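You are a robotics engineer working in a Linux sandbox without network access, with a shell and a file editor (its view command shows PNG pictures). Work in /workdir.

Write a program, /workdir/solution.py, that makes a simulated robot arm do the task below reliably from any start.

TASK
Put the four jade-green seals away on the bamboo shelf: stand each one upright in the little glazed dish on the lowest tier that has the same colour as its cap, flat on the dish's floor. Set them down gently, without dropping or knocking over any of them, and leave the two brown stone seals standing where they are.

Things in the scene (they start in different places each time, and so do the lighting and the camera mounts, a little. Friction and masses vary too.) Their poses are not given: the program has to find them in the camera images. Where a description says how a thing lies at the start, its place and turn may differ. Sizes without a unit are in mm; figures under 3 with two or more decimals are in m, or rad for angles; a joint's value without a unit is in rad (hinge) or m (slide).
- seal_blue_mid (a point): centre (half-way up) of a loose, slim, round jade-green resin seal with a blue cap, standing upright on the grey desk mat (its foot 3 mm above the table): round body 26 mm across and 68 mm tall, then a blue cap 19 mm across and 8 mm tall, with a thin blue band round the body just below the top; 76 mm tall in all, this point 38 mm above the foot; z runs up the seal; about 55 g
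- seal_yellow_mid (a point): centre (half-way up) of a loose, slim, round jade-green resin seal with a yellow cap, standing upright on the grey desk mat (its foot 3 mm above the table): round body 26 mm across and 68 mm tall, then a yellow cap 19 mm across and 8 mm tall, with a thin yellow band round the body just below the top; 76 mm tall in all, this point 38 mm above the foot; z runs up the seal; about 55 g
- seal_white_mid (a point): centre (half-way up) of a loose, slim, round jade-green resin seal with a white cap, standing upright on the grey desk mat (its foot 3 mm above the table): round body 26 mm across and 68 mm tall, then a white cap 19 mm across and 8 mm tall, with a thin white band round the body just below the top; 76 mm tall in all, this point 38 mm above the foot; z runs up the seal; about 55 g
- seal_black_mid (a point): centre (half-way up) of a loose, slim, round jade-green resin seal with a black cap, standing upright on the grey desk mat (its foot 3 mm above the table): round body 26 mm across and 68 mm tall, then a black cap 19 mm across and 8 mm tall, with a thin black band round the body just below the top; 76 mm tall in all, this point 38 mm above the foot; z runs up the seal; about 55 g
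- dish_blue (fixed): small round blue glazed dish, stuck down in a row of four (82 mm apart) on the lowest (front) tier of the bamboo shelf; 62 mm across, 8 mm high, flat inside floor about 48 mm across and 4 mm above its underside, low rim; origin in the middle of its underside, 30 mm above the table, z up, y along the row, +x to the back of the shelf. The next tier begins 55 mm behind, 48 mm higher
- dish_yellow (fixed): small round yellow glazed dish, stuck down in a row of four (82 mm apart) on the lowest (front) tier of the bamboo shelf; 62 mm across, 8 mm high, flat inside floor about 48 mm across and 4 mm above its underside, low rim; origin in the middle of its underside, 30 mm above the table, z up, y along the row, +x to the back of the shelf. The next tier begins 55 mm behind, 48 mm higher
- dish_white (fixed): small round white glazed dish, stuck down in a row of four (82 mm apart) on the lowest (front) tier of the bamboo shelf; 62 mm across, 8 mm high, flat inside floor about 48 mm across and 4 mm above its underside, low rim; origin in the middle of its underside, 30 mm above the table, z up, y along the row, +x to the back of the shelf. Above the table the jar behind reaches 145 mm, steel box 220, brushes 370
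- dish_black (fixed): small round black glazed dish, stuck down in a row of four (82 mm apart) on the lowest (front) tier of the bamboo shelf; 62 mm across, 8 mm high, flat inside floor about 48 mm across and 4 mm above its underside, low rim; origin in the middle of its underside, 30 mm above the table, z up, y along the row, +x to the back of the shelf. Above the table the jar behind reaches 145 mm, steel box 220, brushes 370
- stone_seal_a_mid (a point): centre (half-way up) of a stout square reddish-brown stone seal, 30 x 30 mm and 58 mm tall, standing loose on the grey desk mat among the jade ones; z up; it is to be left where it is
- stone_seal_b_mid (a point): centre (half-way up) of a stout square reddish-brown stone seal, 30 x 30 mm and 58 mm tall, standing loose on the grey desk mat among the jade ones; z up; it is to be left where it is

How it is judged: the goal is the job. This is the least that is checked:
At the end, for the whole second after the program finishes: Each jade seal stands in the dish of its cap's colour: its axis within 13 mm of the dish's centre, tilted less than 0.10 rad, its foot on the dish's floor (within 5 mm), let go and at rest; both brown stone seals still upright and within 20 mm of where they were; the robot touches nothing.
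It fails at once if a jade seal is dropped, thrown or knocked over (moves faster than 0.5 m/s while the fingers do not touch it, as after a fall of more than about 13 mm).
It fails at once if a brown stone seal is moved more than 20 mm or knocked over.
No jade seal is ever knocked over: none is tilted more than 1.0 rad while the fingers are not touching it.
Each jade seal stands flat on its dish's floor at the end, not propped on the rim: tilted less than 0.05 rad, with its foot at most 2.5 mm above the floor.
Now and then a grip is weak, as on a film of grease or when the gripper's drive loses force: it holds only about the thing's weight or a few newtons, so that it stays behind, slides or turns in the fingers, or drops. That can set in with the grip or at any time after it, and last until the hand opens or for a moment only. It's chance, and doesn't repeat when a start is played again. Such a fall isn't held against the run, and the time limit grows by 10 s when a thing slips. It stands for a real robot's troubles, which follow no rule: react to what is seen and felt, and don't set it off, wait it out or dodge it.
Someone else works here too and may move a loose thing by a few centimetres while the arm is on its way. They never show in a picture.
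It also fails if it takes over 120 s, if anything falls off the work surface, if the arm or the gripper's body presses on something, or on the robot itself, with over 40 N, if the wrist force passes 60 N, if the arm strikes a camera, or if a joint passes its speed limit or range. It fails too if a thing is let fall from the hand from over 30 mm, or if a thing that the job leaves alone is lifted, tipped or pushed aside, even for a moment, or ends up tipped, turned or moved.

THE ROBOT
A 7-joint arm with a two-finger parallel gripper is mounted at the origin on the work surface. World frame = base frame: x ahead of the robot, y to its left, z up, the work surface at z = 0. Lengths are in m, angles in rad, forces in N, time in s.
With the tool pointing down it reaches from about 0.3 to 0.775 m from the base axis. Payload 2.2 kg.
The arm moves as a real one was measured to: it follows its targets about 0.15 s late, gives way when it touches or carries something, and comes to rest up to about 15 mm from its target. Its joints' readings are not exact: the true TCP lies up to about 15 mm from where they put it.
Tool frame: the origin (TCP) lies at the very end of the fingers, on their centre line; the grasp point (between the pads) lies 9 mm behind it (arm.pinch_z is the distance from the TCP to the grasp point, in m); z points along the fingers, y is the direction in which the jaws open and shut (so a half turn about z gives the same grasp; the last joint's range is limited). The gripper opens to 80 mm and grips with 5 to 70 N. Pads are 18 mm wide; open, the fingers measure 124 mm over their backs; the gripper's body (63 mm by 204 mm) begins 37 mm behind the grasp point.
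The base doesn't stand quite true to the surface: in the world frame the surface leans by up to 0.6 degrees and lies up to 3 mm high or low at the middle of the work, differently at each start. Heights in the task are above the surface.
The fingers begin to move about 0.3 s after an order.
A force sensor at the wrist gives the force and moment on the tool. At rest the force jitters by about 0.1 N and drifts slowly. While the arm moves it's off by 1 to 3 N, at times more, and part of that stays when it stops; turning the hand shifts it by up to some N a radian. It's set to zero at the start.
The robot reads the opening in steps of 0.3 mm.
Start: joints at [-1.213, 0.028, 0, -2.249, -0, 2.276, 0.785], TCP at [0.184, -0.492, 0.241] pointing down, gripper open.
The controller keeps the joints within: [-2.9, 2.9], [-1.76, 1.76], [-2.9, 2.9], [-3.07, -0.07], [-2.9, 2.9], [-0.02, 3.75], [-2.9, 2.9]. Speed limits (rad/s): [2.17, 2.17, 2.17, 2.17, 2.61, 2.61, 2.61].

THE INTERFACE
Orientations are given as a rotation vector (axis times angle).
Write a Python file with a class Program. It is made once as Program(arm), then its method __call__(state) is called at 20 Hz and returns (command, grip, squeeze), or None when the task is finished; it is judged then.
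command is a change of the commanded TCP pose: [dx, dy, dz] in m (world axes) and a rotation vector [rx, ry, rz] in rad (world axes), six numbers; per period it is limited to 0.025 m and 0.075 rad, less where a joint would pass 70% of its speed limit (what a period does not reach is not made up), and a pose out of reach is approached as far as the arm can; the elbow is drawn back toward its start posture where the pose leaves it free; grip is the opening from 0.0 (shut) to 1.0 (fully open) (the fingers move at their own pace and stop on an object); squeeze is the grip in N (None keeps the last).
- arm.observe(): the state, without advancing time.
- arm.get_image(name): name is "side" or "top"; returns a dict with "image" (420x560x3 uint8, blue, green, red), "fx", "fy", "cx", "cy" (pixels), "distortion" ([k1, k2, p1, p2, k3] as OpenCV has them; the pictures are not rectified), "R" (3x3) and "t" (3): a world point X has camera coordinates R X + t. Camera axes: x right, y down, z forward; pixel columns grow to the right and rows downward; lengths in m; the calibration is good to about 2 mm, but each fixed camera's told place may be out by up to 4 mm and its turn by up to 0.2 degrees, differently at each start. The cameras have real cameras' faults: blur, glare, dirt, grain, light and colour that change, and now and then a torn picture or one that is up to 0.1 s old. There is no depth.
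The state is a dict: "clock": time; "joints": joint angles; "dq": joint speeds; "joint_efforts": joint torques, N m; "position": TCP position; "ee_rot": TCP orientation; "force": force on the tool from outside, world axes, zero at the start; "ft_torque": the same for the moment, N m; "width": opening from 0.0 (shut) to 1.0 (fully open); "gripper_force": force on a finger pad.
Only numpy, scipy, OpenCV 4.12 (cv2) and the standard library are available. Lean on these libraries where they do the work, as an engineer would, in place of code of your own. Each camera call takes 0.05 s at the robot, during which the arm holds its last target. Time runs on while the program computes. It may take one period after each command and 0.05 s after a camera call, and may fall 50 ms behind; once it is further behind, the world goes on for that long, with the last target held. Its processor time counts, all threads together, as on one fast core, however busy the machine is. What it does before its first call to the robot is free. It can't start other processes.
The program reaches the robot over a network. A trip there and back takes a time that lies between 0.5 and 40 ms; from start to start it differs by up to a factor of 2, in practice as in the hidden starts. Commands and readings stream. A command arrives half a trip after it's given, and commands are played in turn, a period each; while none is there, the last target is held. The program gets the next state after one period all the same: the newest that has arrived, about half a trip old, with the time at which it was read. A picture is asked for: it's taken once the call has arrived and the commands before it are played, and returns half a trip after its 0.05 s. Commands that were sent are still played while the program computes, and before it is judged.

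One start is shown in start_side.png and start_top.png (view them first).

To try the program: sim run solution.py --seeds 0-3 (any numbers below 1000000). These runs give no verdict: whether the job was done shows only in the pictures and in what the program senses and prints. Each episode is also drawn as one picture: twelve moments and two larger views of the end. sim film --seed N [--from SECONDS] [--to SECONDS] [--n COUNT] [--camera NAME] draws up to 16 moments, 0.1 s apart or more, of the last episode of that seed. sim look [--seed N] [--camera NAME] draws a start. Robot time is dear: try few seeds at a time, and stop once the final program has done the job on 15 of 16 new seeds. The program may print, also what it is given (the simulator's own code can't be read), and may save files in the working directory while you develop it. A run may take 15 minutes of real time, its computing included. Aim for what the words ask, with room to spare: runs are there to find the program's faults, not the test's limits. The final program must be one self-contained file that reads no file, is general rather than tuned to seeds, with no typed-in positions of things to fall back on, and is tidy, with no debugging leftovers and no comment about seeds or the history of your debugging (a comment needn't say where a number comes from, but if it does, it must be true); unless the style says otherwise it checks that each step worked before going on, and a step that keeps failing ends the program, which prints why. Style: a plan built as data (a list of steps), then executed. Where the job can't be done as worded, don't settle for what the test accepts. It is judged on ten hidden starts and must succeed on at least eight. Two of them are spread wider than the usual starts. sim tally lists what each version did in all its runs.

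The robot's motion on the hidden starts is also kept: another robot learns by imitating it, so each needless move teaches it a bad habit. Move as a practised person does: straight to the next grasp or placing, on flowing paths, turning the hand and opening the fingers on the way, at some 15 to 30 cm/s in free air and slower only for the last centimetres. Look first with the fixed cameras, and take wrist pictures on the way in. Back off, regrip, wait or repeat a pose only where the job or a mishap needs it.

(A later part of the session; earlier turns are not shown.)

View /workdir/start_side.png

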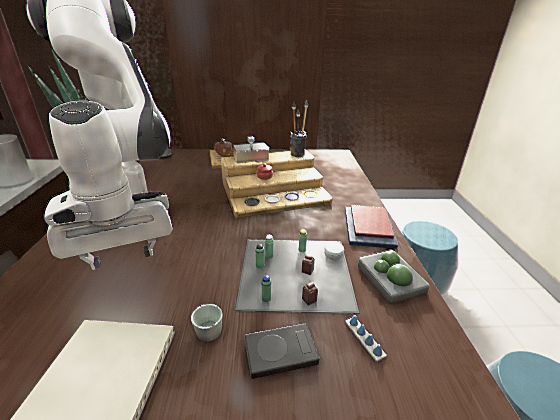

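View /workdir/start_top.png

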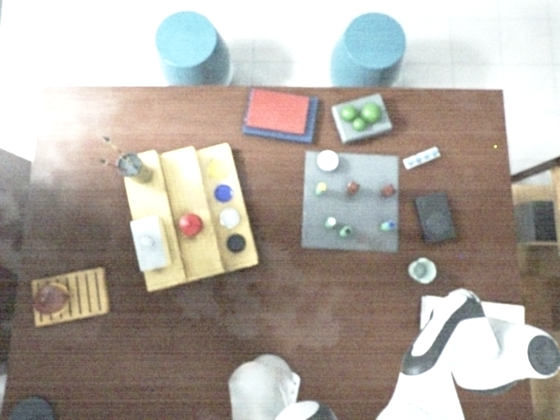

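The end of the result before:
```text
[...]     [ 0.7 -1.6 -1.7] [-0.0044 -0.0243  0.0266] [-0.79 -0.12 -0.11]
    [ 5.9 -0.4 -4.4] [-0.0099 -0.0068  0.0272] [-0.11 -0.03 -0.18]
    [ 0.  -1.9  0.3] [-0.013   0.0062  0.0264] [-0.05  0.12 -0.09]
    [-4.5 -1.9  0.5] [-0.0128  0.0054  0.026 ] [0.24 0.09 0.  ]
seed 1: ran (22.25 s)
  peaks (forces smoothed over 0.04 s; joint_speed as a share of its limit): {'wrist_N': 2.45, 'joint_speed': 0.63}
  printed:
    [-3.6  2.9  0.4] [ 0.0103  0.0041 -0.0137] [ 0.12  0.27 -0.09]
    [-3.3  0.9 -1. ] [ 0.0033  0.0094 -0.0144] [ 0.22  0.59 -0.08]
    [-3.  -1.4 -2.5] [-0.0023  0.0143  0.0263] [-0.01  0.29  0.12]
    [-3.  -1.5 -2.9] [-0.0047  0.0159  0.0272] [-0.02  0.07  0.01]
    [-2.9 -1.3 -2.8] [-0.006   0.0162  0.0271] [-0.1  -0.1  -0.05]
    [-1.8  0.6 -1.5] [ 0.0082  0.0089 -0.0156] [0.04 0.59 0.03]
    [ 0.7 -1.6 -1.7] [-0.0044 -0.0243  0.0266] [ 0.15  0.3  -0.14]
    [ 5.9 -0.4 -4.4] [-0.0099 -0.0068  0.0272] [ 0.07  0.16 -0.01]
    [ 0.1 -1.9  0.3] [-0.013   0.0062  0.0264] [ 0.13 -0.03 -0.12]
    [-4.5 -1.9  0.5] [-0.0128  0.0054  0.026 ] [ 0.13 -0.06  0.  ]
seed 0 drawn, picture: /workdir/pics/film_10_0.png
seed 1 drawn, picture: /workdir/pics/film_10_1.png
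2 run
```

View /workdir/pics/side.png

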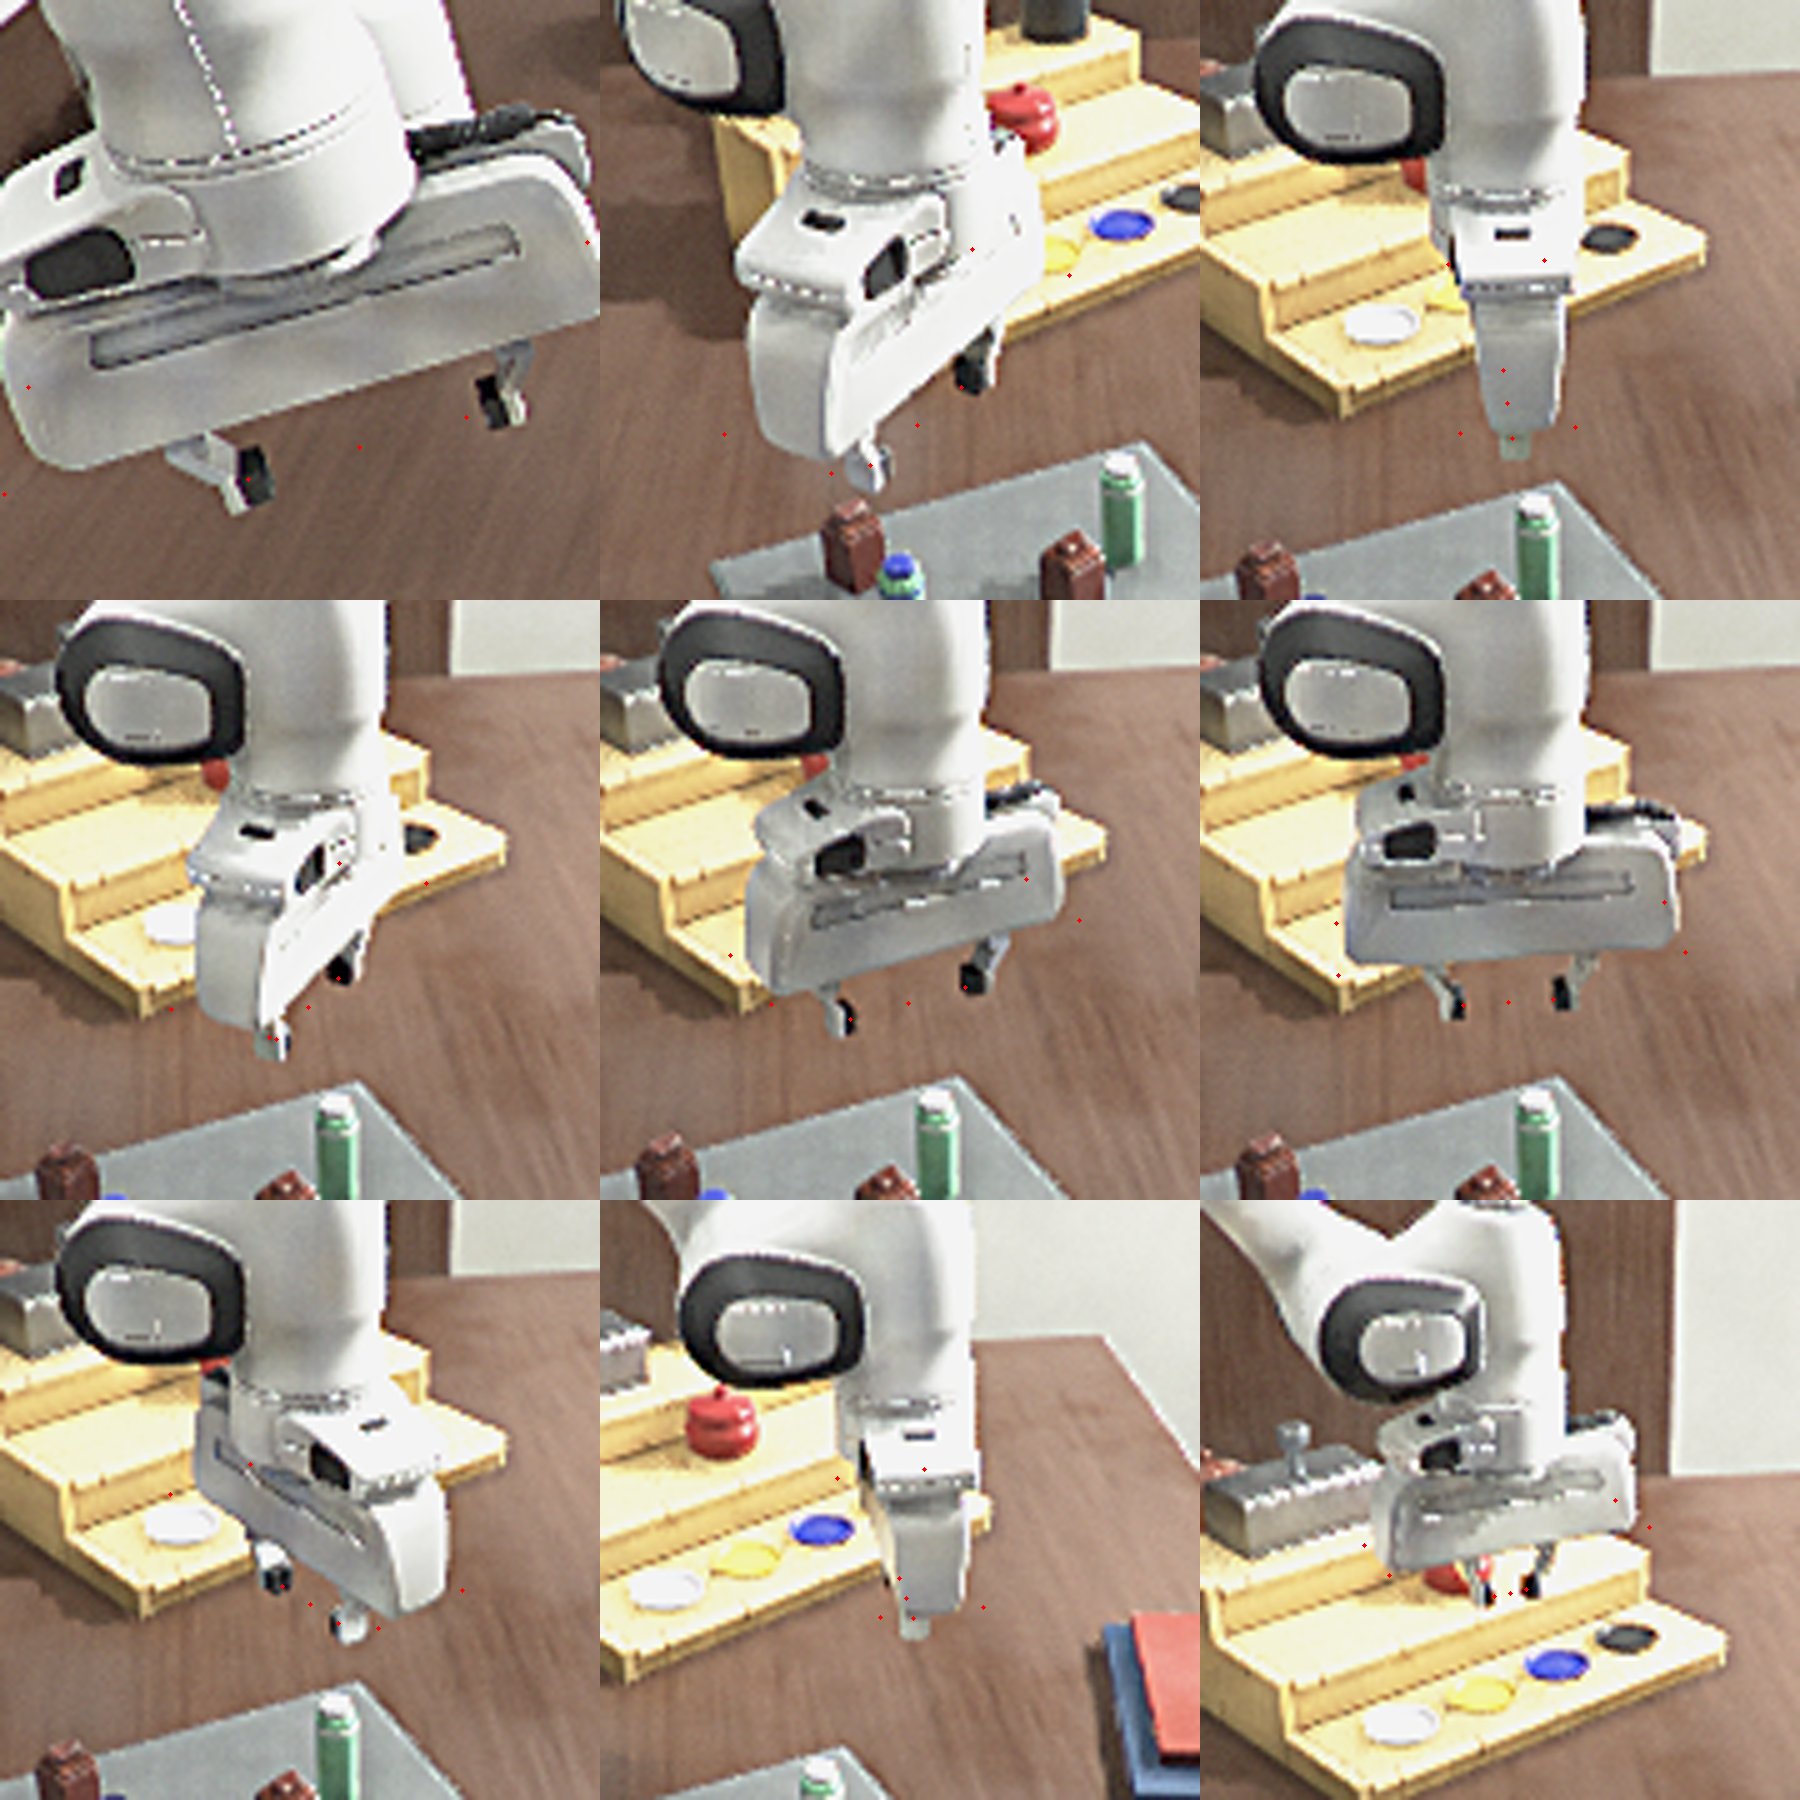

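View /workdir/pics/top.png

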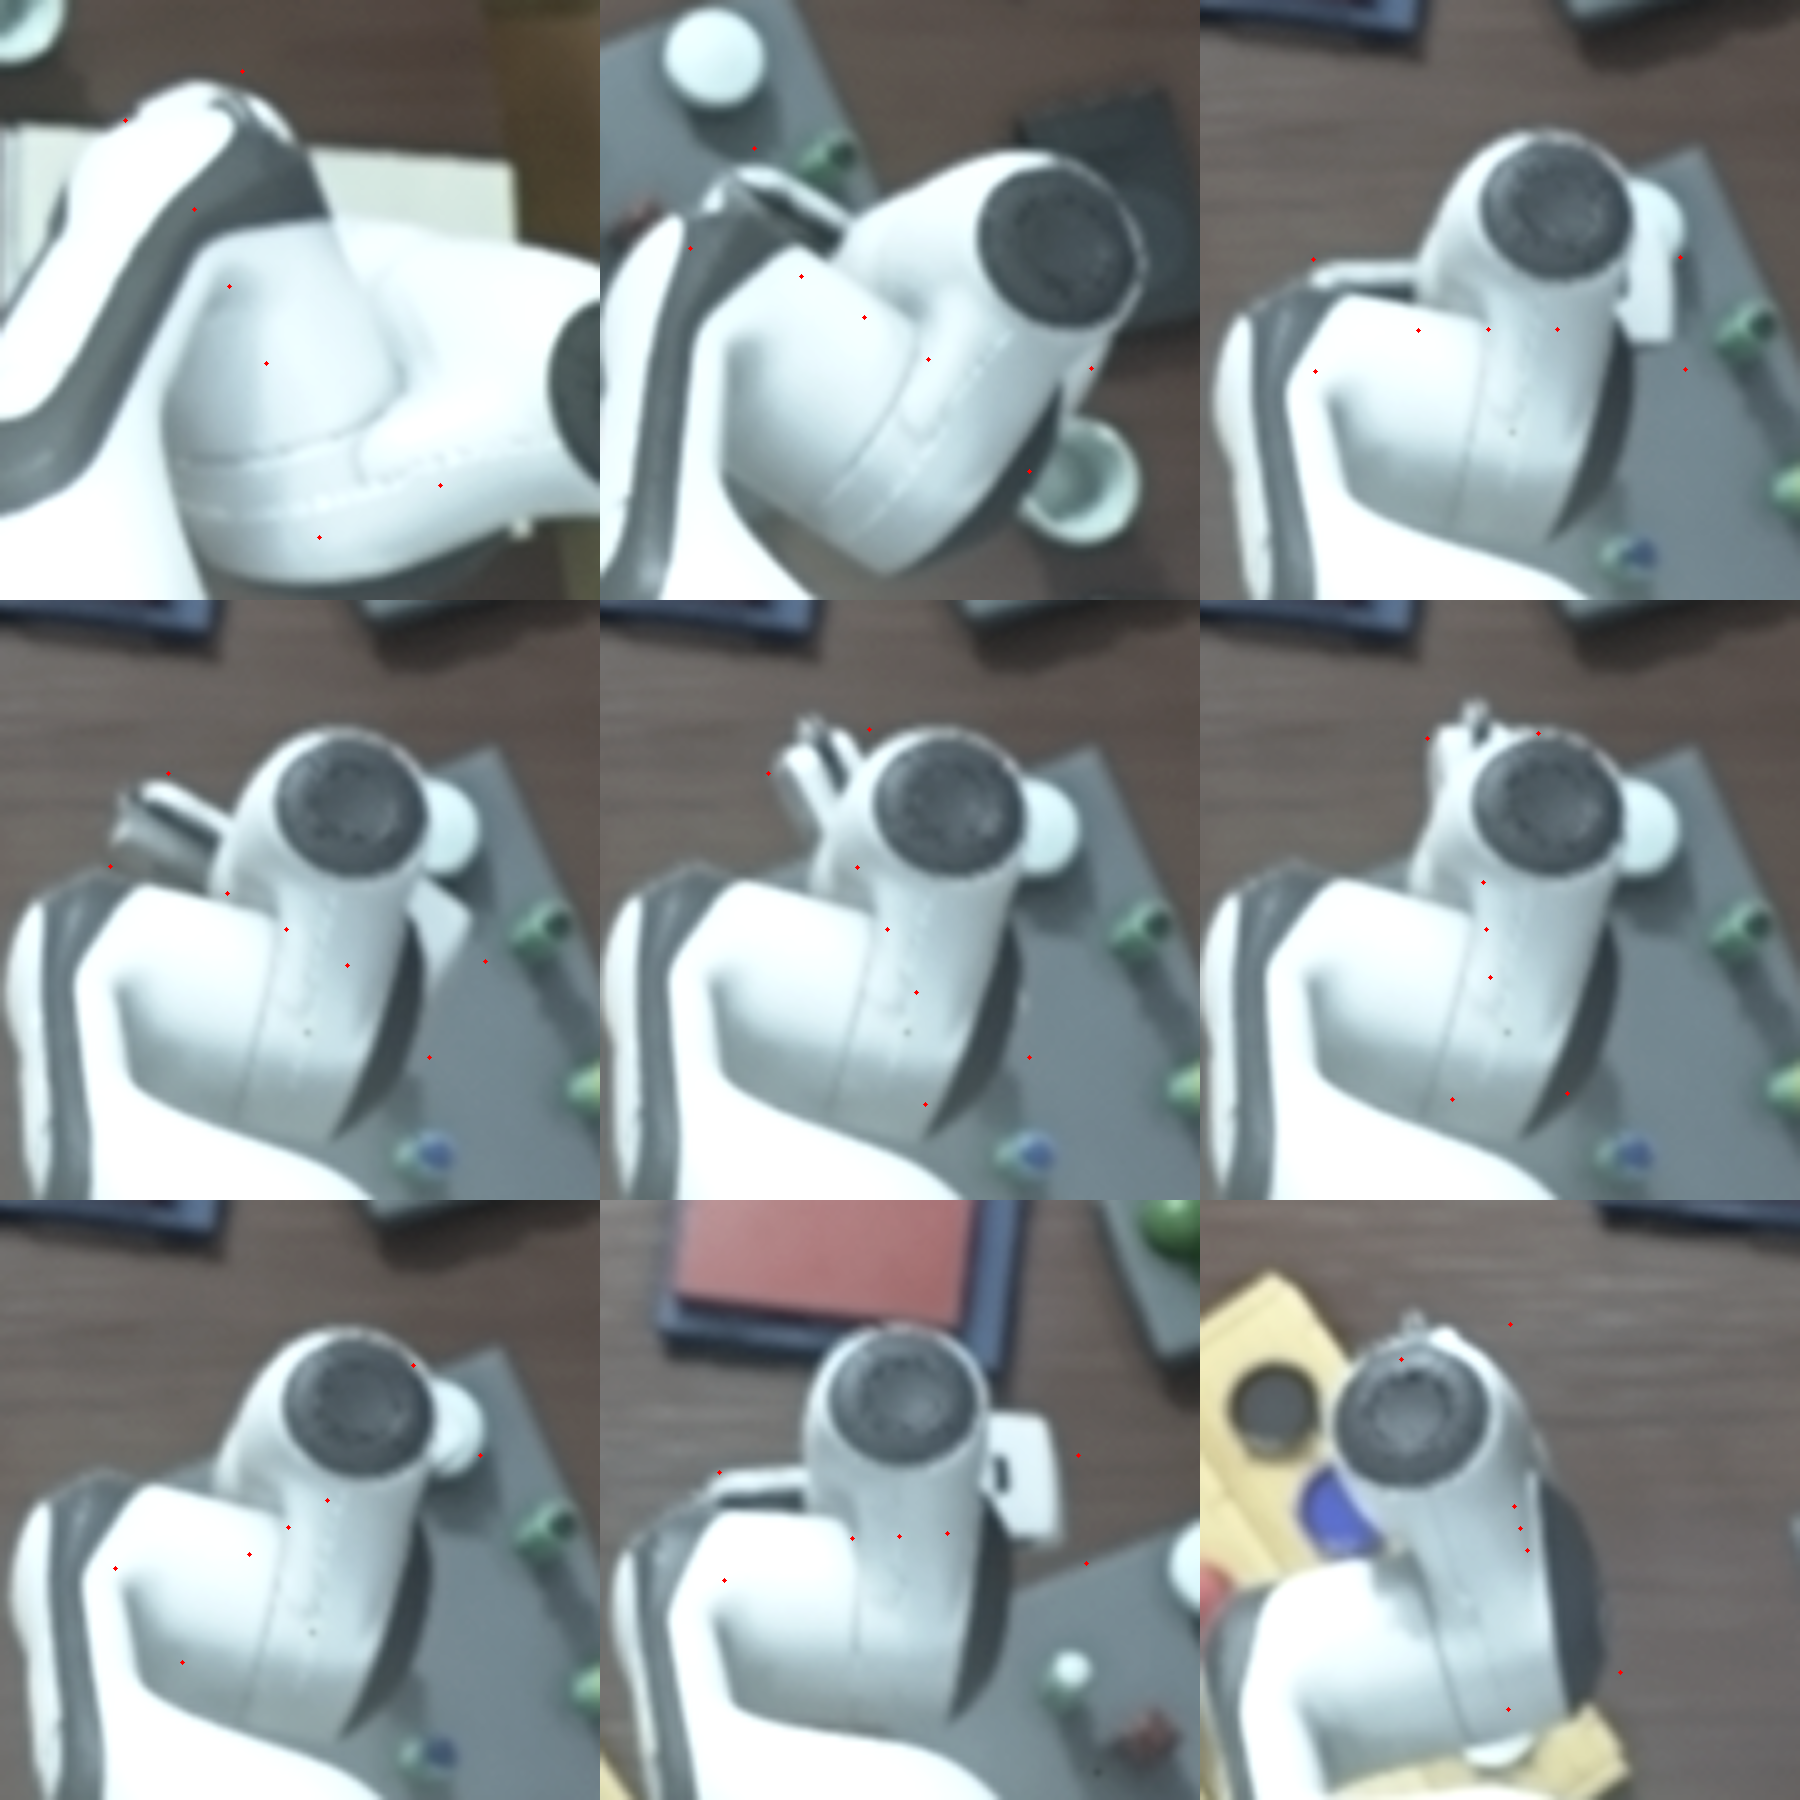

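```bash
cd /workdir; cat > kin.py <<'E'
import numpy as np,cv2
from scipy.spatial.transform import Rotation as Ro
DH=[(0,.333,0),(0,0,-np.pi/2),(0,.316,np.pi/2),(.0825,0,np.pi/2),(-.0825,.384,-np.pi/2),(0,0,np.pi/2),(.088,0,np.pi/2)]
def fk(q,L=.107+.1122):
    T=np.eye(4);F=[]
    for (a,d,al),t in zip(DH,q):
        c,s,ca,sa=np.cos(t),np.sin(t),np.cos(al),np.sin(al)
        T=T@np.array([[c,-s,0,a],[s*ca,c*ca,-sa,-d*sa],[s*sa,c*sa,ca,d*ca],[0,0,0,1]]);F.append(T)
    E=np.eye(4);E[:3,:3]=Ro.from_euler('z',-np.pi/4).as_matrix();E[2,3]=L
    return T@E,F
def jac(q):
    T,F=fk(q); return np.array([np.r_[np.cross(f[:3,2],T[:3,3]-f[:3,3]),f[:3,2]] for f in F]).T
def proj(c,X):
    return cv2.projectPoints(np.array(X,float).reshape(-1,3),cv2.Rodrigues(c['R'])[0],c['t'],np.array([[c['fx'],0,c['cx']],[0,c['fy'],c['cy']],[0,0,1]]),c['distortion'])[0].reshape(-1,2)
E
cat > a.py <<'E'
from kin import *
import pickle
shots,log=pickle.load(open('data/h1.pkl','rb'))
np.set_printoptions(precision=2,suppress=True,linewidth=170)
for s in shots:
    st=s['st'];T,_=fk(st['joints']);print((T[:3,3]-st['position'])*1e3,(Ro.from_matrix(T[:3,:3])*Ro.from_rotvec(st['ee_rot']).inv()).as_rotvec(),st['joints'],st['clock'])
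for i,(st,p,r) in enumerate(log):
    if i<85 or i>len(log)-85:
      e=np.r_[p-st['position'],(Ro.from_rotvec(r)*Ro.from_rotvec(st['ee_rot']).inv()).as_rotvec()]
      if i%2==0:print('%.2f'%st['clock'],p*1e3,e*1e3,np.linalg.pinv(jac(st['joints']))@e*1e3,st['dq'],st['force'])
T=[]
for f in (0,1):
  shots,log=pickle.load(open(f'data/h{f}.pkl','rb'))
  for i in (0,1,4,5):
    s=shots[i];c=s['side'][0];u=proj(c,s['st']['position'])[0].astype(int);h=42 if i==0 else 28
    im=np.mean([c['image'] for c in s['side']],0).astype(np.uint8)
    T.append(cv2.resize(im[u[1]-h//2:u[1]+h//2,u[0]-h:u[0]+h],(900,450),interpolation=cv2.INTER_CUBIC))
cv2.imwrite('pics/a.png',np.hstack([np.vstack(T[:4]),np.vstack(T[4:])]))
E
python3 a.py; python3 -c "import matplotlib"
```

View /workdir/pics/a.png

```text
[-0. -0. -0.] [ 0. -0.  0.] [-1.21  0.03  0.   -2.25  0.    2.28  0.79] 0.0
[-0. -0.  0.] [ 0. -0.  0.] [-0.83  0.06  0.21 -2.32 -0.01  2.38  0.79] 2.45
[ 0. -0. -0.] [ 0. -0.  0.] [-0.52  0.26  0.24 -2.26 -0.1   2.49  0.59] 4.3
[-0. -0.  0.] [0. 0. 0.] [-0.37  0.26  0.09 -2.25 -0.05  2.49  1.11] 6.1
[-0. -0.  0.] [0. 0. 0.] [-0.28  0.26 -0.   -2.25 -0.01  2.49  1.69] 7.9
[-0. -0. -0.] [0. 0. 0.] [-0.24  0.26 -0.04 -2.25 -0.    2.49  2.05] 9.35
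[-0. -0. -0.] [ 0. -0.  0.] [-0.43  0.26  0.14 -2.25 -0.05  2.49 -0.05] 13.4
[-0. -0.  0.] [-0.  0.  0.] [-0.14  0.41  0.06 -2.04 -0.04  2.48  0.7 ] 15.2
[ 0. -0.  0.] [-0.  0.  0.] [ 0.27  0.22 -0.02 -2.25 -0.01  2.47  2.31] 18.0
[ 0. -0.  0.] [0. 0. 0.] [ 0.27  0.22 -0.02 -2.26 -0.01  2.47  2.31] 19.35
[ 0. -0.  0.] [0. 0. 0.] [ 0.27  0.22 -0.02 -2.26 -0.01  2.47  2.31] 20.7
0.00 [ 183.92 -491.62  239.54] [ 0.08  0.07 -0.01 -0.   -0.    0.22] [ 0.1  -0.07  0.1  -0.13 -0.    0.06 -0.02] [-0. -0.  0.  0.  0.  0.  0.] [0. 0. 0.]
0.35 [ 185.86 -490.05  239.21] [ 2.02  1.64 -0.34 -0.03 -0.02  5.24] [ 2.35 -1.78  2.36 -3.25 -0.09  1.49 -0.48] [ 0.  0. -0.  0.  0.  0.  0.] [-0.05  0.01  0.01]
0.45 [ 192.22 -484.88  238.15] [ 8.38  6.81 -1.41 -0.08 -0.07 21.75] [  9.75  -7.41   9.76 -13.49  -0.36   6.18  -2.  ] [ 0. -0. -0. -0. -0.  0.  0.] [-0.06  0.06  0.09]
0.55 [ 204.32 -475.06  236.12] [19.75 16.33 -3.42 -0.25 -0.13 51.67] [ 23.1  -18.    23.13 -32.79  -0.89  15.07  -4.86] [-0.   -0.    0.05 -0.    0.    0.   -0.  ] [-0.69 -0.09  0.36]
0.65 [ 222.35 -460.43  233.1 ] [32.4  27.89 -5.42 -2.71 -0.98 86.84] [ 38.48 -32.4   38.57 -57.53  -1.3   28.    -8.96] [ 0.07 -0.    0.12 -0.05  0.   -0.    0.  ] [-1.26 -0.71 -0.29]
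0.75 [ 245.62 -441.54  229.21] [ 42.85  38.15  -5.99 -10.07  -4.26 118.39] [ 52.06 -46.65  52.3  -79.38  -0.77  43.62 -13.51] [ 0.18 -0.    0.2  -0.1  -0.    0.    0.  ] [-0.95 -0.44 -1.23]
0.85 [ 272.75 -419.52  224.66] [ 49.99  45.72  -5.68 -20.13  -9.98 142.3 ] [ 62.56 -55.49  63.01 -92.6    0.96  59.52 -17.36] [ 0.28 -0.02  0.26 -0.15 -0.    0.03  0.  ] [-1.56 -1.21 -0.63]
0.95 [ 301.92 -395.84  219.78] [ 53.79  50.3   -5.79 -24.95 -14.36 157.12] [ 69.58 -52.86  70.13 -91.02   2.9   66.93 -19.35] [ 0.36 -0.06  0.31 -0.2  -0.    0.12  0.  ] [-0.33 -0.74 -0.18]
1.05 [ 331.09 -372.17  214.89] [ 54.44  50.9   -6.28 -24.93 -16.74 161.34] [ 72.27 -38.47  72.74 -74.55   3.58  66.13 -18.8 ] [ 0.41 -0.06  0.34 -0.2  -0.    0.15  0.  ] [-1.42 -0.63  1.12]
1.15 [ 358.22 -350.15  210.35] [ 51.91  47.37  -6.71 -22.54 -17.32 154.41] [ 69.64 -17.5   69.91 -49.22   1.29  60.13 -15.8 ] [ 0.44 -0.01  0.35 -0.15  0.    0.16  0.  ] [-1.3  -0.81 -1.48]
1.25 [ 381.49 -331.26  206.45] [ 46.57  40.21  -7.09 -19.29 -15.94 137.78] [ 61.69   4.81  61.72 -21.96  -4.52  51.47 -11.27] [ 0.43 -0.    0.31 -0.09  0.    0.14  0.  ] [ 0.54  0.32 -0.37]
1.35 [ 399.52 -316.62  203.43] [ 39.21  30.24  -8.16 -15.59 -12.73 114.07] [ 49.58  25.73  49.27   1.79 -12.32  43.13  -6.63] [ 0.4   0.03  0.26 -0.02  0.    0.11  0.  ] [0.46 0.72 0.49]
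1.45 [ 411.62 -306.8   201.4 ] [ 30.01  19.13  -8.07 -13.22  -8.19  86.4 ] [ 35.12  36.8   34.29  16.99 -19.9   33.4   -3.03] [0.34 0.08 0.18 0.   0.   0.13 0.  ] [ 2.13  1.61 -0.25]
1.55 [ 417.98 -301.64  200.34] [ 20.7    8.02  -5.56 -12.92  -4.02  58.75] [ 20.83  36.8   19.32  25.75 -24.81  20.79  -1.08] [ 0.27  0.11  0.09  0.02 -0.01  0.11  0.  ] [ 0.61  1.67 -0.02]
1.65 [ 419.92 -300.07  200.01] [ 12.06  -0.22  -2.89 -12.61  -2.4   33.63] [  9.06  28.26   7.2   24.11 -23.24  12.43  -0.88] [ 0.19  0.12  0.01  0.08 -0.04  0.05  0.  ] [ 0.29  2.   -0.48]
1.75 [ 420. -300.  200.] [  5.95  -4.1   -1.32 -12.31  -2.48  17.47] [  2.18  18.14   0.42  16.54 -19.05  10.04  -1.33] [ 0.08  0.08 -0.    0.08 -0.03  0.   -0.  ] [ 0.49  0.87 -0.43]
1.85 [ 420. -300.  200.] [  3.4   -4.57  -0.65 -12.3   -2.69  12.11] [  0.22  11.87  -1.39  10.74 -16.56   9.93  -1.48] [ 0.01  0.04 -0.01  0.04 -0.02  0.    0.  ] [0.46 0.56 0.34]
1.95 [ 420. -300.  200.] [  3.27  -3.59  -0.45 -12.05  -2.79  12.84] [  0.83   9.7   -0.67   8.61 -15.42   9.91  -1.67] [ 0.03  0.01 -0.05  0.01 -0.   -0.   -0.  ] [ 0.45  0.33 -0.16]
2.05 [ 420. -300.  200.] [  3.72  -2.79  -0.47 -11.66  -2.93  14.5 ] [  1.63   9.52   0.23   8.33 -14.74   9.92  -2.12] [ 0.06  0.   -0.07  0.   -0.    0.    0.  ] [0.03 0.28 0.14]
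2.15 [ 420. -300.  200.] [  3.76  -2.72  -0.44 -11.33  -3.24  14.53] [  1.58   9.39   0.3    8.27 -13.95   9.94  -2.68] [ 0.08 -0.   -0.07 -0.    0.   -0.    0.  ] [ 0.04  0.35 -0.07]
2.25 [ 420. -300.  200.] [  3.61  -2.94  -0.4  -10.99  -3.59  13.88] [  1.19   9.26   0.04   8.24 -13.13   9.96  -3.28] [ 0.08  0.   -0.07  0.    0.    0.    0.  ] [ 0.28  0.28 -0.14]
2.35 [ 420. -300.  200.] [  3.54  -3.01  -0.37 -10.64  -3.87  13.57] [  0.98   9.13  -0.05   8.17 -12.34   9.94  -3.84] [ 0.07  0.   -0.07  0.   -0.    0.    0.  ] [ 0.13  0.31 -0.05]
2.45 [ 420.16 -299.76  199.91] [  3.74  -2.68  -0.45 -10.29  -4.14  14.62] [  1.23   9.17   0.33   7.99 -11.65  10.2   -4.74] [ 0.07  0.   -0.07  0.    0.   -0.   -0.  ] [ 0.12  0.27 -0.09]
2.80 [ 423.55 -294.68  197.87] [ 7.11  2.45 -2.46 -9.61 -4.73 34.8 ] [  6.86  12.3    6.47   5.73 -11.82  15.52 -13.04] [ 0.  0. -0.  0.  0. -0.  0.] [ 0.09  0.29 -0.12]
2.90 [ 433.5  -279.76  191.9 ] [16.82 17.03 -8.4  -9.41 -5.11 93.61] [ 23.45  22.01  24.    -0.41 -16.05  31.01 -34.7 ] [ 0.05  0.   -0.02  0.   -0.    0.   -0.  ] [-0.47 -0.21 -0.01]
3.00 [ 449.84 -255.24  182.09] [ 30.41  37.38 -17.34 -10.11  -6.62 177.2 ] [ 46.69  37.57  48.48  -8.7  -23.35  55.6  -65.31] [ 0.18  0.04  0.    0.    0.    0.02 -0.1 ] [-1.49 -1.36  0.33]
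3.10 [ 470. -225.  170.] [ 41.36  54.62 -25.51 -12.11  -8.05 252.16] [ 66.19  56.29  68.86 -10.72 -34.67  77.24 -92.25] [ 0.35  0.14  0.09  0.   -0.01  0.13 -0.19] [-1.21 -2.18  0.36]
3.20 [ 490.16 -194.76  157.91] [ 44.64  59.86 -29.08 -13.89  -8.93 290.43] [  71.76   76.13   74.31    3.23  -49.92   82.54 -108.25] [ 0.44  0.27  0.26 -0.   -0.1   0.25 -0.22] [ 0.84 -1.41 -0.94]
3.30 [ 506.5  -170.24  148.1 ] [ 40.84  50.53 -26.33 -13.69  -8.77 279.38] [  61.62   89.98   62.08   30.57  -63.33   66.18 -109.25] [ 0.49  0.35  0.29  0.01 -0.19  0.34 -0.24] [ 0.48  0.87 -0.67]
3.40 [ 516.45 -155.32  142.13] [ 32.17  31.24 -19.   -12.35  -7.66 223.38] [ 40.87  85.89  38.49  51.03 -64.56  38.8  -96.46] [ 0.47  0.39  0.21  0.12 -0.24  0.26 -0.26] [ 1.05  0.82 -0.52]
3.50 [ 519.84 -150.24  140.09] [ 20.05  10.43 -10.52 -11.33  -6.51 143.42] [ 17.08  60.3   14.94  46.89 -49.45  17.24 -75.11] [ 0.36  0.36  0.07  0.2  -0.2   0.14 -0.28] [ 0.15  2.35 -0.83]
3.60 [ 520. -150.  140.] [  9.6   -3.04  -3.57 -11.24  -6.74  75.23] [  0.65  29.56   0.81  28.45 -30.46   7.66 -51.28] [ 0.18  0.25 -0.    0.19 -0.11  0.04 -0.26] [ 0.95  1.89 -1.58]
3.70 [ 520. -150.  140.] [  4.48  -6.36  -0.04 -12.89  -7.62  40.14] [ -2.85  10.95  -4.02  13.68 -22.06   6.58 -30.2 ] [ 0.01  0.11 -0.01  0.1  -0.02  0.   -0.2 ] [ 0.69  1.24 -0.94]
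3.80 [ 520. -150.  140.] [  3.38  -3.45   0.58 -12.85  -6.87  27.42] [  1.09   5.36  -3.33   7.64 -19.61   6.8  -14.43] [ 0.    0.01 -0.07  0.02 -0.   -0.   -0.14] [ 0.71  0.39 -0.24]
3.90 [ 520. -150.  140.] [  3.6   -0.49   0.31 -10.91  -6.35  22.49] [  4.18   4.89  -1.44   6.04 -17.05   7.07  -6.5 ] [ 0.05  0.   -0.07  0.01 -0.    0.   -0.06] [-0.1   0.08 -0.05]
4.00 [ 520. -150.  140.] [ 3.58 -0.2   0.43 -9.16 -6.95 19.43] [  3.65   4.37  -0.78   5.55 -13.95   7.3   -5.77] [ 0.1   0.   -0.08  0.   -0.   -0.   -0.01] [ 0.08  0.41 -0.14]
4.10 [ 520. -150.  140.] [ 3.38 -1.04  0.68 -7.34 -7.9  17.  ] [  1.51   3.8   -0.64   5.36 -10.42   7.51  -8.13] [ 0.1   0.   -0.09  0.   -0.    0.    0.  ] [ 0.08  0.69 -0.25]
4.20 [ 520. -150.  140.] [ 3.25 -1.31  0.85 -5.32 -8.71 15.43] [ -0.11   3.23   0.     4.94  -6.86   7.73 -10.36] [ 0.09 -0.   -0.09  0.    0.   -0.   -0.01] [ 0.17  0.53 -0.11]
4.30 [ 520. -150.  140.] [ 3.26 -0.88  0.97 -3.31 -9.36 13.23] [ -0.71   2.71   0.94   4.41  -3.48   7.94 -10.52] [ 0.08  0.   -0.08  0.    0.    0.   -0.01] [ 0.22  0.59 -0.08]
4.65 [ 520. -150.  140.] [  3.18  -0.35   1.13   0.04 -10.4  -12.6 ] [ 0.85  1.71 -0.45  3.49  3.71  8.32  9.85] [ 0.01  0.   -0.01  0.   -0.   -0.   -0.  ] [ 0.08  0.41 -0.03]
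4.75 [ 520. -150.  140.] [  3.26  -0.01   1.17   0.38 -10.67 -80.57] [ 9.59  1.09 -8.65  3.39  9.1   8.41 74.32] [ 0.05  0.   -0.06  0.   -0.   -0.    0.  ] [ 0.22  0.68 -0.  ]
4.85 [ 520. -150.  140.] [   3.5     0.83    1.35    0.22  -11.27 -185.87] [ 23.81  -0.05 -21.32   3.19  16.67   8.56 175.53] [ 0.1  -0.   -0.12  0.    0.07 -0.    0.09] [0.45 0.64 0.08]
4.95 [ 520. -150.  140.] [   3.65    1.64    1.55   -1.33  -11.37 -275.25] [ 36.73  -1.32 -32.51   2.57  21.15   8.92 263.45] [ 0.16 -0.   -0.16  0.01  0.07  0.    0.59] [-0.23 -0.09 -0.19]
16.00 [584.26 -14.59 135.9 ] [ -16.46   24.61    8.1     3.95   20.24 -206.55] [ 64.96 -52.09 -26.27 -53.    17.07 -18.95 235.23] [ 0.19 -0.01 -0.05 -0.01  0.04 -0.01  0.63] [ 0.85 -0.93  0.26]
16.10 [577.54   0.54 138.42] [ -21.74   29.19   10.83    3.68   17.57 -255.02] [ 78.76 -70.36 -32.39 -75.01  20.95 -12.49 289.04] [ 0.27 -0.07 -0.07 -0.11  0.04  0.    0.89] [-0.22 -0.8  -0.79]
16.20 [570.01  17.47 141.25] [ -25.     32.45   12.85    3.81   13.66 -296.5 ] [ 89.21 -81.84 -36.41 -87.89  24.3   -7.5  334.35] [ 0.34 -0.16 -0.09 -0.19  0.04 -0.    1.13] [-0.27  0.32 -0.23]
16.30 [562.03  35.44 144.24] [ -26.65   34.23   13.42    4.49   10.18 -327.4 ] [ 95.36 -85.67 -37.86 -92.1   26.08  -4.29 368.04] [ 0.39 -0.22 -0.09 -0.25  0.04  0.    1.34] [ 0.54  0.93 -0.04]
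16.40 [553.95  53.62 147.27] [ -26.94   34.47   12.96    5.55    7.5  -345.26] [ 96.7  -83.57 -36.74 -89.38  26.28  -2.97 387.4 ] [ 0.42 -0.25 -0.09 -0.27  0.03  0.    1.5 ] [0.33 0.66 0.2 ]
16.50 [546.15  71.17 150.2 ] [ -26.04   33.22   12.13    6.78    5.34 -348.67] [ 93.26 -77.8  -33.44 -81.77  25.54  -3.23 390.43] [ 0.43 -0.25 -0.08 -0.27  0.02  0.    1.6 ] [-0.19 -0.27 -0.37]
16.60 [538.98  87.29 152.88] [ -24.2    30.58   11.26    8.06    3.74 -337.46] [ 85.53 -70.11 -28.73 -71.41  24.48  -4.56 376.32] [ 0.41 -0.23 -0.07 -0.25  0.01  0.    1.62] [-0.01  0.17 -0.59]
16.70 [532.76 101.29 155.21] [ -21.72   26.7    10.33    9.26    2.96 -312.31] [ 74.4  -61.5  -23.42 -60.03  23.36  -6.42 345.73] [ 0.38 -0.2  -0.05 -0.21  0.    0.    1.56] [ 0.43  0.63 -0.18]
16.80 [527.72 112.63 157.1 ] [ -18.81   21.83    9.28   10.07    3.07 -275.13] [ 60.99 -52.61 -18.25 -48.9   22.12  -8.23 300.93] [ 0.33 -0.17 -0.04 -0.17  0.    0.    1.43] [0.08 0.64 0.01]
16.90 [524.   121.01 158.5 ] [ -15.69   16.34    8.11   10.39    3.85 -228.96] [ 46.42 -44.   -13.66 -38.88  20.8   -9.62 245.6 ] [ 0.27 -0.14 -0.02 -0.13 -0.    0.    1.24] [ 0.5   0.18 -0.19]
17.00 [521.6  126.41 159.4 ] [ -12.56   10.72    6.92   10.33    4.9  -177.88] [ 31.87 -36.17  -9.76 -30.42  19.64 -10.43 184.64] [ 0.2  -0.1  -0.01 -0.1   0.   -0.    1.  ] [-0.08  0.51  0.49]
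17.10 [520.38 129.15 159.86] [  -9.7     5.59    5.82   10.1     5.89 -127.16] [ 18.59 -29.58  -6.53 -23.79  18.75 -10.66 124.5 ] [ 0.13 -0.07 -0.01 -0.07 -0.   -0.    0.73] [-0.27  0.72 -0.18]
17.20 [520.02 129.97 159.99] [ -7.45   1.68   4.95   9.84   6.59 -83.03] [  8.06 -24.63  -3.86 -19.06  18.07 -10.49  73.  ] [ 0.07 -0.04 -0.   -0.04  0.    0.    0.47] [-0.21  0.68 -0.53]
17.30 [520. 130. 160.] [ -6.15  -0.26   4.47   9.67   6.88 -52.62] [  1.88 -21.77  -1.7  -16.32  17.49 -10.27  38.97] [ 0.02 -0.02 -0.   -0.02  0.    0.    0.24] [ 0.01  0.07 -0.17]
17.40 [520. 130. 160.] [ -5.81  -0.28   4.37   9.67   6.86 -37.33] [ -0.01 -20.89  -0.   -15.34  17.04 -10.16  23.8 ] [-0.   -0.   -0.01 -0.   -0.   -0.    0.09] [ 0.05 -0.18 -0.28]
17.50 [520. 130. 160.] [ -5.88   0.27   4.42   9.89   6.8  -31.21] [ -0.16 -20.87   1.09 -15.2   16.98 -10.14  18.64] [-0.    0.   -0.01 -0.   -0.    0.    0.03] [ 0.23 -0.03 -0.23]
17.60 [520. 130. 160.] [ -5.91   0.4    4.42   9.94   6.82 -28.95] [ -0.28 -20.89   1.45 -15.21  16.94 -10.13  16.64] [ 0.   -0.    0.    0.    0.   -0.    0.01] [ 0.06  0.03 -0.06]
17.70 [520. 130. 160.] [ -5.9    0.39   4.43   9.93   6.81 -28.03] [ -0.39 -20.89   1.54 -15.2   16.9  -10.12  15.73] [ 0.    0.    0.    0.    0.   -0.    0.01] [ 0.11  0.16 -0.16]
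17.80 [520. 130. 160.] [ -5.91   0.4    4.43   9.93   6.82 -27.6 ] [ -0.43 -20.89   1.6  -15.21  16.89 -10.12  15.33] [ 0.  0. -0.  0.  0. -0.  0.] [-0.03  0.03 -0.08]
17.90 [520. 130. 160.] [ -5.91   0.41   4.42   9.93   6.83 -27.37] [ -0.45 -20.88   1.63 -15.21  16.87 -10.12  15.12] [ 0. -0.  0. -0. -0. -0.  0.] [ 0.09  0.1  -0.13]
18.00 [520.   130.   159.84] [ -5.91   0.41   4.27   9.93   6.82 -27.23] [ -0.47 -20.57   1.65 -15.26  16.88  -9.74  14.97] [ 0.  0. -0. -0. -0.  0.  0.] [ 0.07  0.16 -0.01]
18.35 [520.   130.   157.25] [ -5.91   0.4    1.67   9.92   6.83 -27.02] [ -0.53 -15.42   1.7  -16.13  16.95  -3.74  14.76] [ 0. -0. -0.  0.  0.  0.  0.] [ 0.14  0.01 -0.02]
18.45 [520.   130.   152.75] [ -5.77   0.44  -2.71  10.     6.52 -26.97] [ -0.6   -6.47   1.77 -17.3   17.11   6.7   14.69] [ 0.   -0.   -0.   -0.01 -0.   -0.    0.  ] [0.03 0.17 0.1 ]
18.55 [520.   130.   150.16] [ -4.6    0.74  -4.29  10.58   4.02 -26.94] [ -0.66  -1.27   1.81 -15.53  17.24  12.71  14.59] [ 0.    0.    0.   -0.04 -0.    0.    0.  ] [0.05 0.1  0.44]
18.65 [520. 130. 150.] [ -2.2    1.35  -2.39  11.8   -1.11 -26.91] [ -0.71  -0.88   1.85 -10.26  17.37  13.09  14.42] [-0.    0.    0.   -0.05  0.   -0.    0.  ] [ 0.03  0.06 -0.27]
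18.75 [520. 130. 150.] [ -0.36   1.81  -0.69  12.78  -5.26 -26.86] [-0.75 -1.24  1.88 -6.36 17.47 13.1  14.25] [ 0.    0.01  0.   -0.02  0.   -0.    0.  ] [-0.14 -0.2   0.05]
18.85 [520. 130. 150.] [ -0.06   1.9   -0.26  13.    -6.16 -26.74] [-0.77 -1.68  1.9  -5.86 17.47 13.09 14.13] [0. 0. 0. 0. 0. 0. 0.] [ 0.15  0.03 -0.12]
18.95 [520. 130. 150.] [ -0.05   1.89  -0.25  13.    -6.17 -26.67] [-0.78 -1.68  1.9  -5.85 17.47 13.09 14.05] [ 0. -0. -0.  0.  0.  0.  0.] [ 0.2  -0.02 -0.05]
19.05 [520. 130. 150.] [ -0.05   1.89  -0.26  13.01  -6.16 -26.58] [-0.79 -1.67  1.92 -5.85 17.47 13.1  13.96] [-0.  0. -0. -0.  0. -0.  0.] [ 0.18  0.05 -0.14]
19.15 [520. 130. 150.] [ -0.05   1.89  -0.26  13.    -6.17 -26.51] [-0.81 -1.67  1.92 -5.85 17.46 13.1  13.88] [-0. -0.  0.  0. -0.  0.  0.] [ 0.11 -0.15 -0.18]
19.25 [520. 130. 150.] [ -0.05   1.89  -0.26  13.01  -6.17 -26.43] [-0.81 -1.67  1.93 -5.84 17.46 13.1  13.81] [-0. -0. -0. -0. -0. -0.  0.] [ 0.21 -0.15  0.09]
19.35 [520.08 130.   150.  ] [  0.03   1.89  -0.26  13.    -6.16 -26.35] [-0.85 -1.49  1.93 -5.57 17.47 13.   13.69] [-0. -0.  0. -0.  0. -0.  0.] [ 0.13 -0.03 -0.12]
19.70 [521.38 130.   150.  ] [  1.33   1.89  -0.25  13.01  -6.19 -26.21] [-1.28  1.52  1.77 -1.05 17.63 11.52 12.84] [-0.  0.  0.  0.  0.  0.  0.] [ 0.18 -0.14 -0.03]
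19.80 [523.62 130.   150.  ] [  3.58   1.89  -0.26  13.01  -6.17 -26.21] [-2.    6.78  1.48  6.79 17.94  8.93 11.59] [-0. -0. -0. -0. -0.  0. -0.] [ 0.16 -0.17 -0.02]
19.90 [524.92 130.   150.  ] [  4.86   1.89  -0.26  13.    -6.15 -26.2 ] [-2.41  9.8   1.31 11.3  18.12  7.43 10.88] [-0.  0.  0.  0.  0.  0. -0.] [ 0.09 -0.08 -0.16]
20.00 [525. 130. 150.] [  4.94   1.89  -0.26  13.    -6.15 -26.2 ] [-2.44  9.98  1.3  11.57 18.12  7.34 10.84] [-0. -0. -0.  0. -0.  0. -0.] [ 0.1  -0.04 -0.11]
20.10 [525. 130. 150.] [  4.76   1.84  -0.42  12.91  -5.76 -26.21] [-2.43  9.98  1.3  11.17 18.13  7.34 10.85] [-0.   -0.    0.    0.01 -0.   -0.   -0.  ] [-0.   -0.02 -0.24]
20.20 [525. 130. 150.] [  4.56   1.79  -0.58  12.81  -5.33 -26.2 ] [-2.43  9.98  1.29 10.73 18.11  7.34 10.85] [-0. -0.  0.  0. -0. -0.  0.] [0.06 0.07 0.15]
20.30 [525. 130. 150.] [  4.53   1.79  -0.6   12.8   -5.3  -26.2 ] [-2.43  9.96  1.3  10.67 18.11  7.35 10.86] [ 0.  0. -0. -0. -0. -0.  0.] [ 0.01 -0.04 -0.14]
20.40 [525. 130. 150.] [  4.54   1.79  -0.56  12.81  -5.35 -26.19] [-2.43  9.9   1.3  10.68 18.1   7.33 10.86] [-0.  0.  0.  0. -0.  0.  0.] [-0.02 -0.13 -0.1 ]
20.50 [525. 130. 150.] [  4.55   1.82  -0.53  12.83  -5.41 -26.15] [-2.41  9.84  1.32 10.68 18.11  7.34 10.86] [-0.  0. -0. -0. -0. -0.  0.] [ 0.06 -0.02 -0.12]
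20.60 [525. 130. 150.] [  4.54   1.86  -0.53  12.83  -5.42 -26.06] [-2.36  9.85  1.36 10.68 18.09  7.34 10.87] [-0. -0. -0. -0.  0.  0. -0.] [-0.02  0.   -0.11]
Traceback (most recent call last):
  File "<string>", line 1, in <module>
    import matplotlib
ModuleNotFoundError: No module named 'matplotlib'
```

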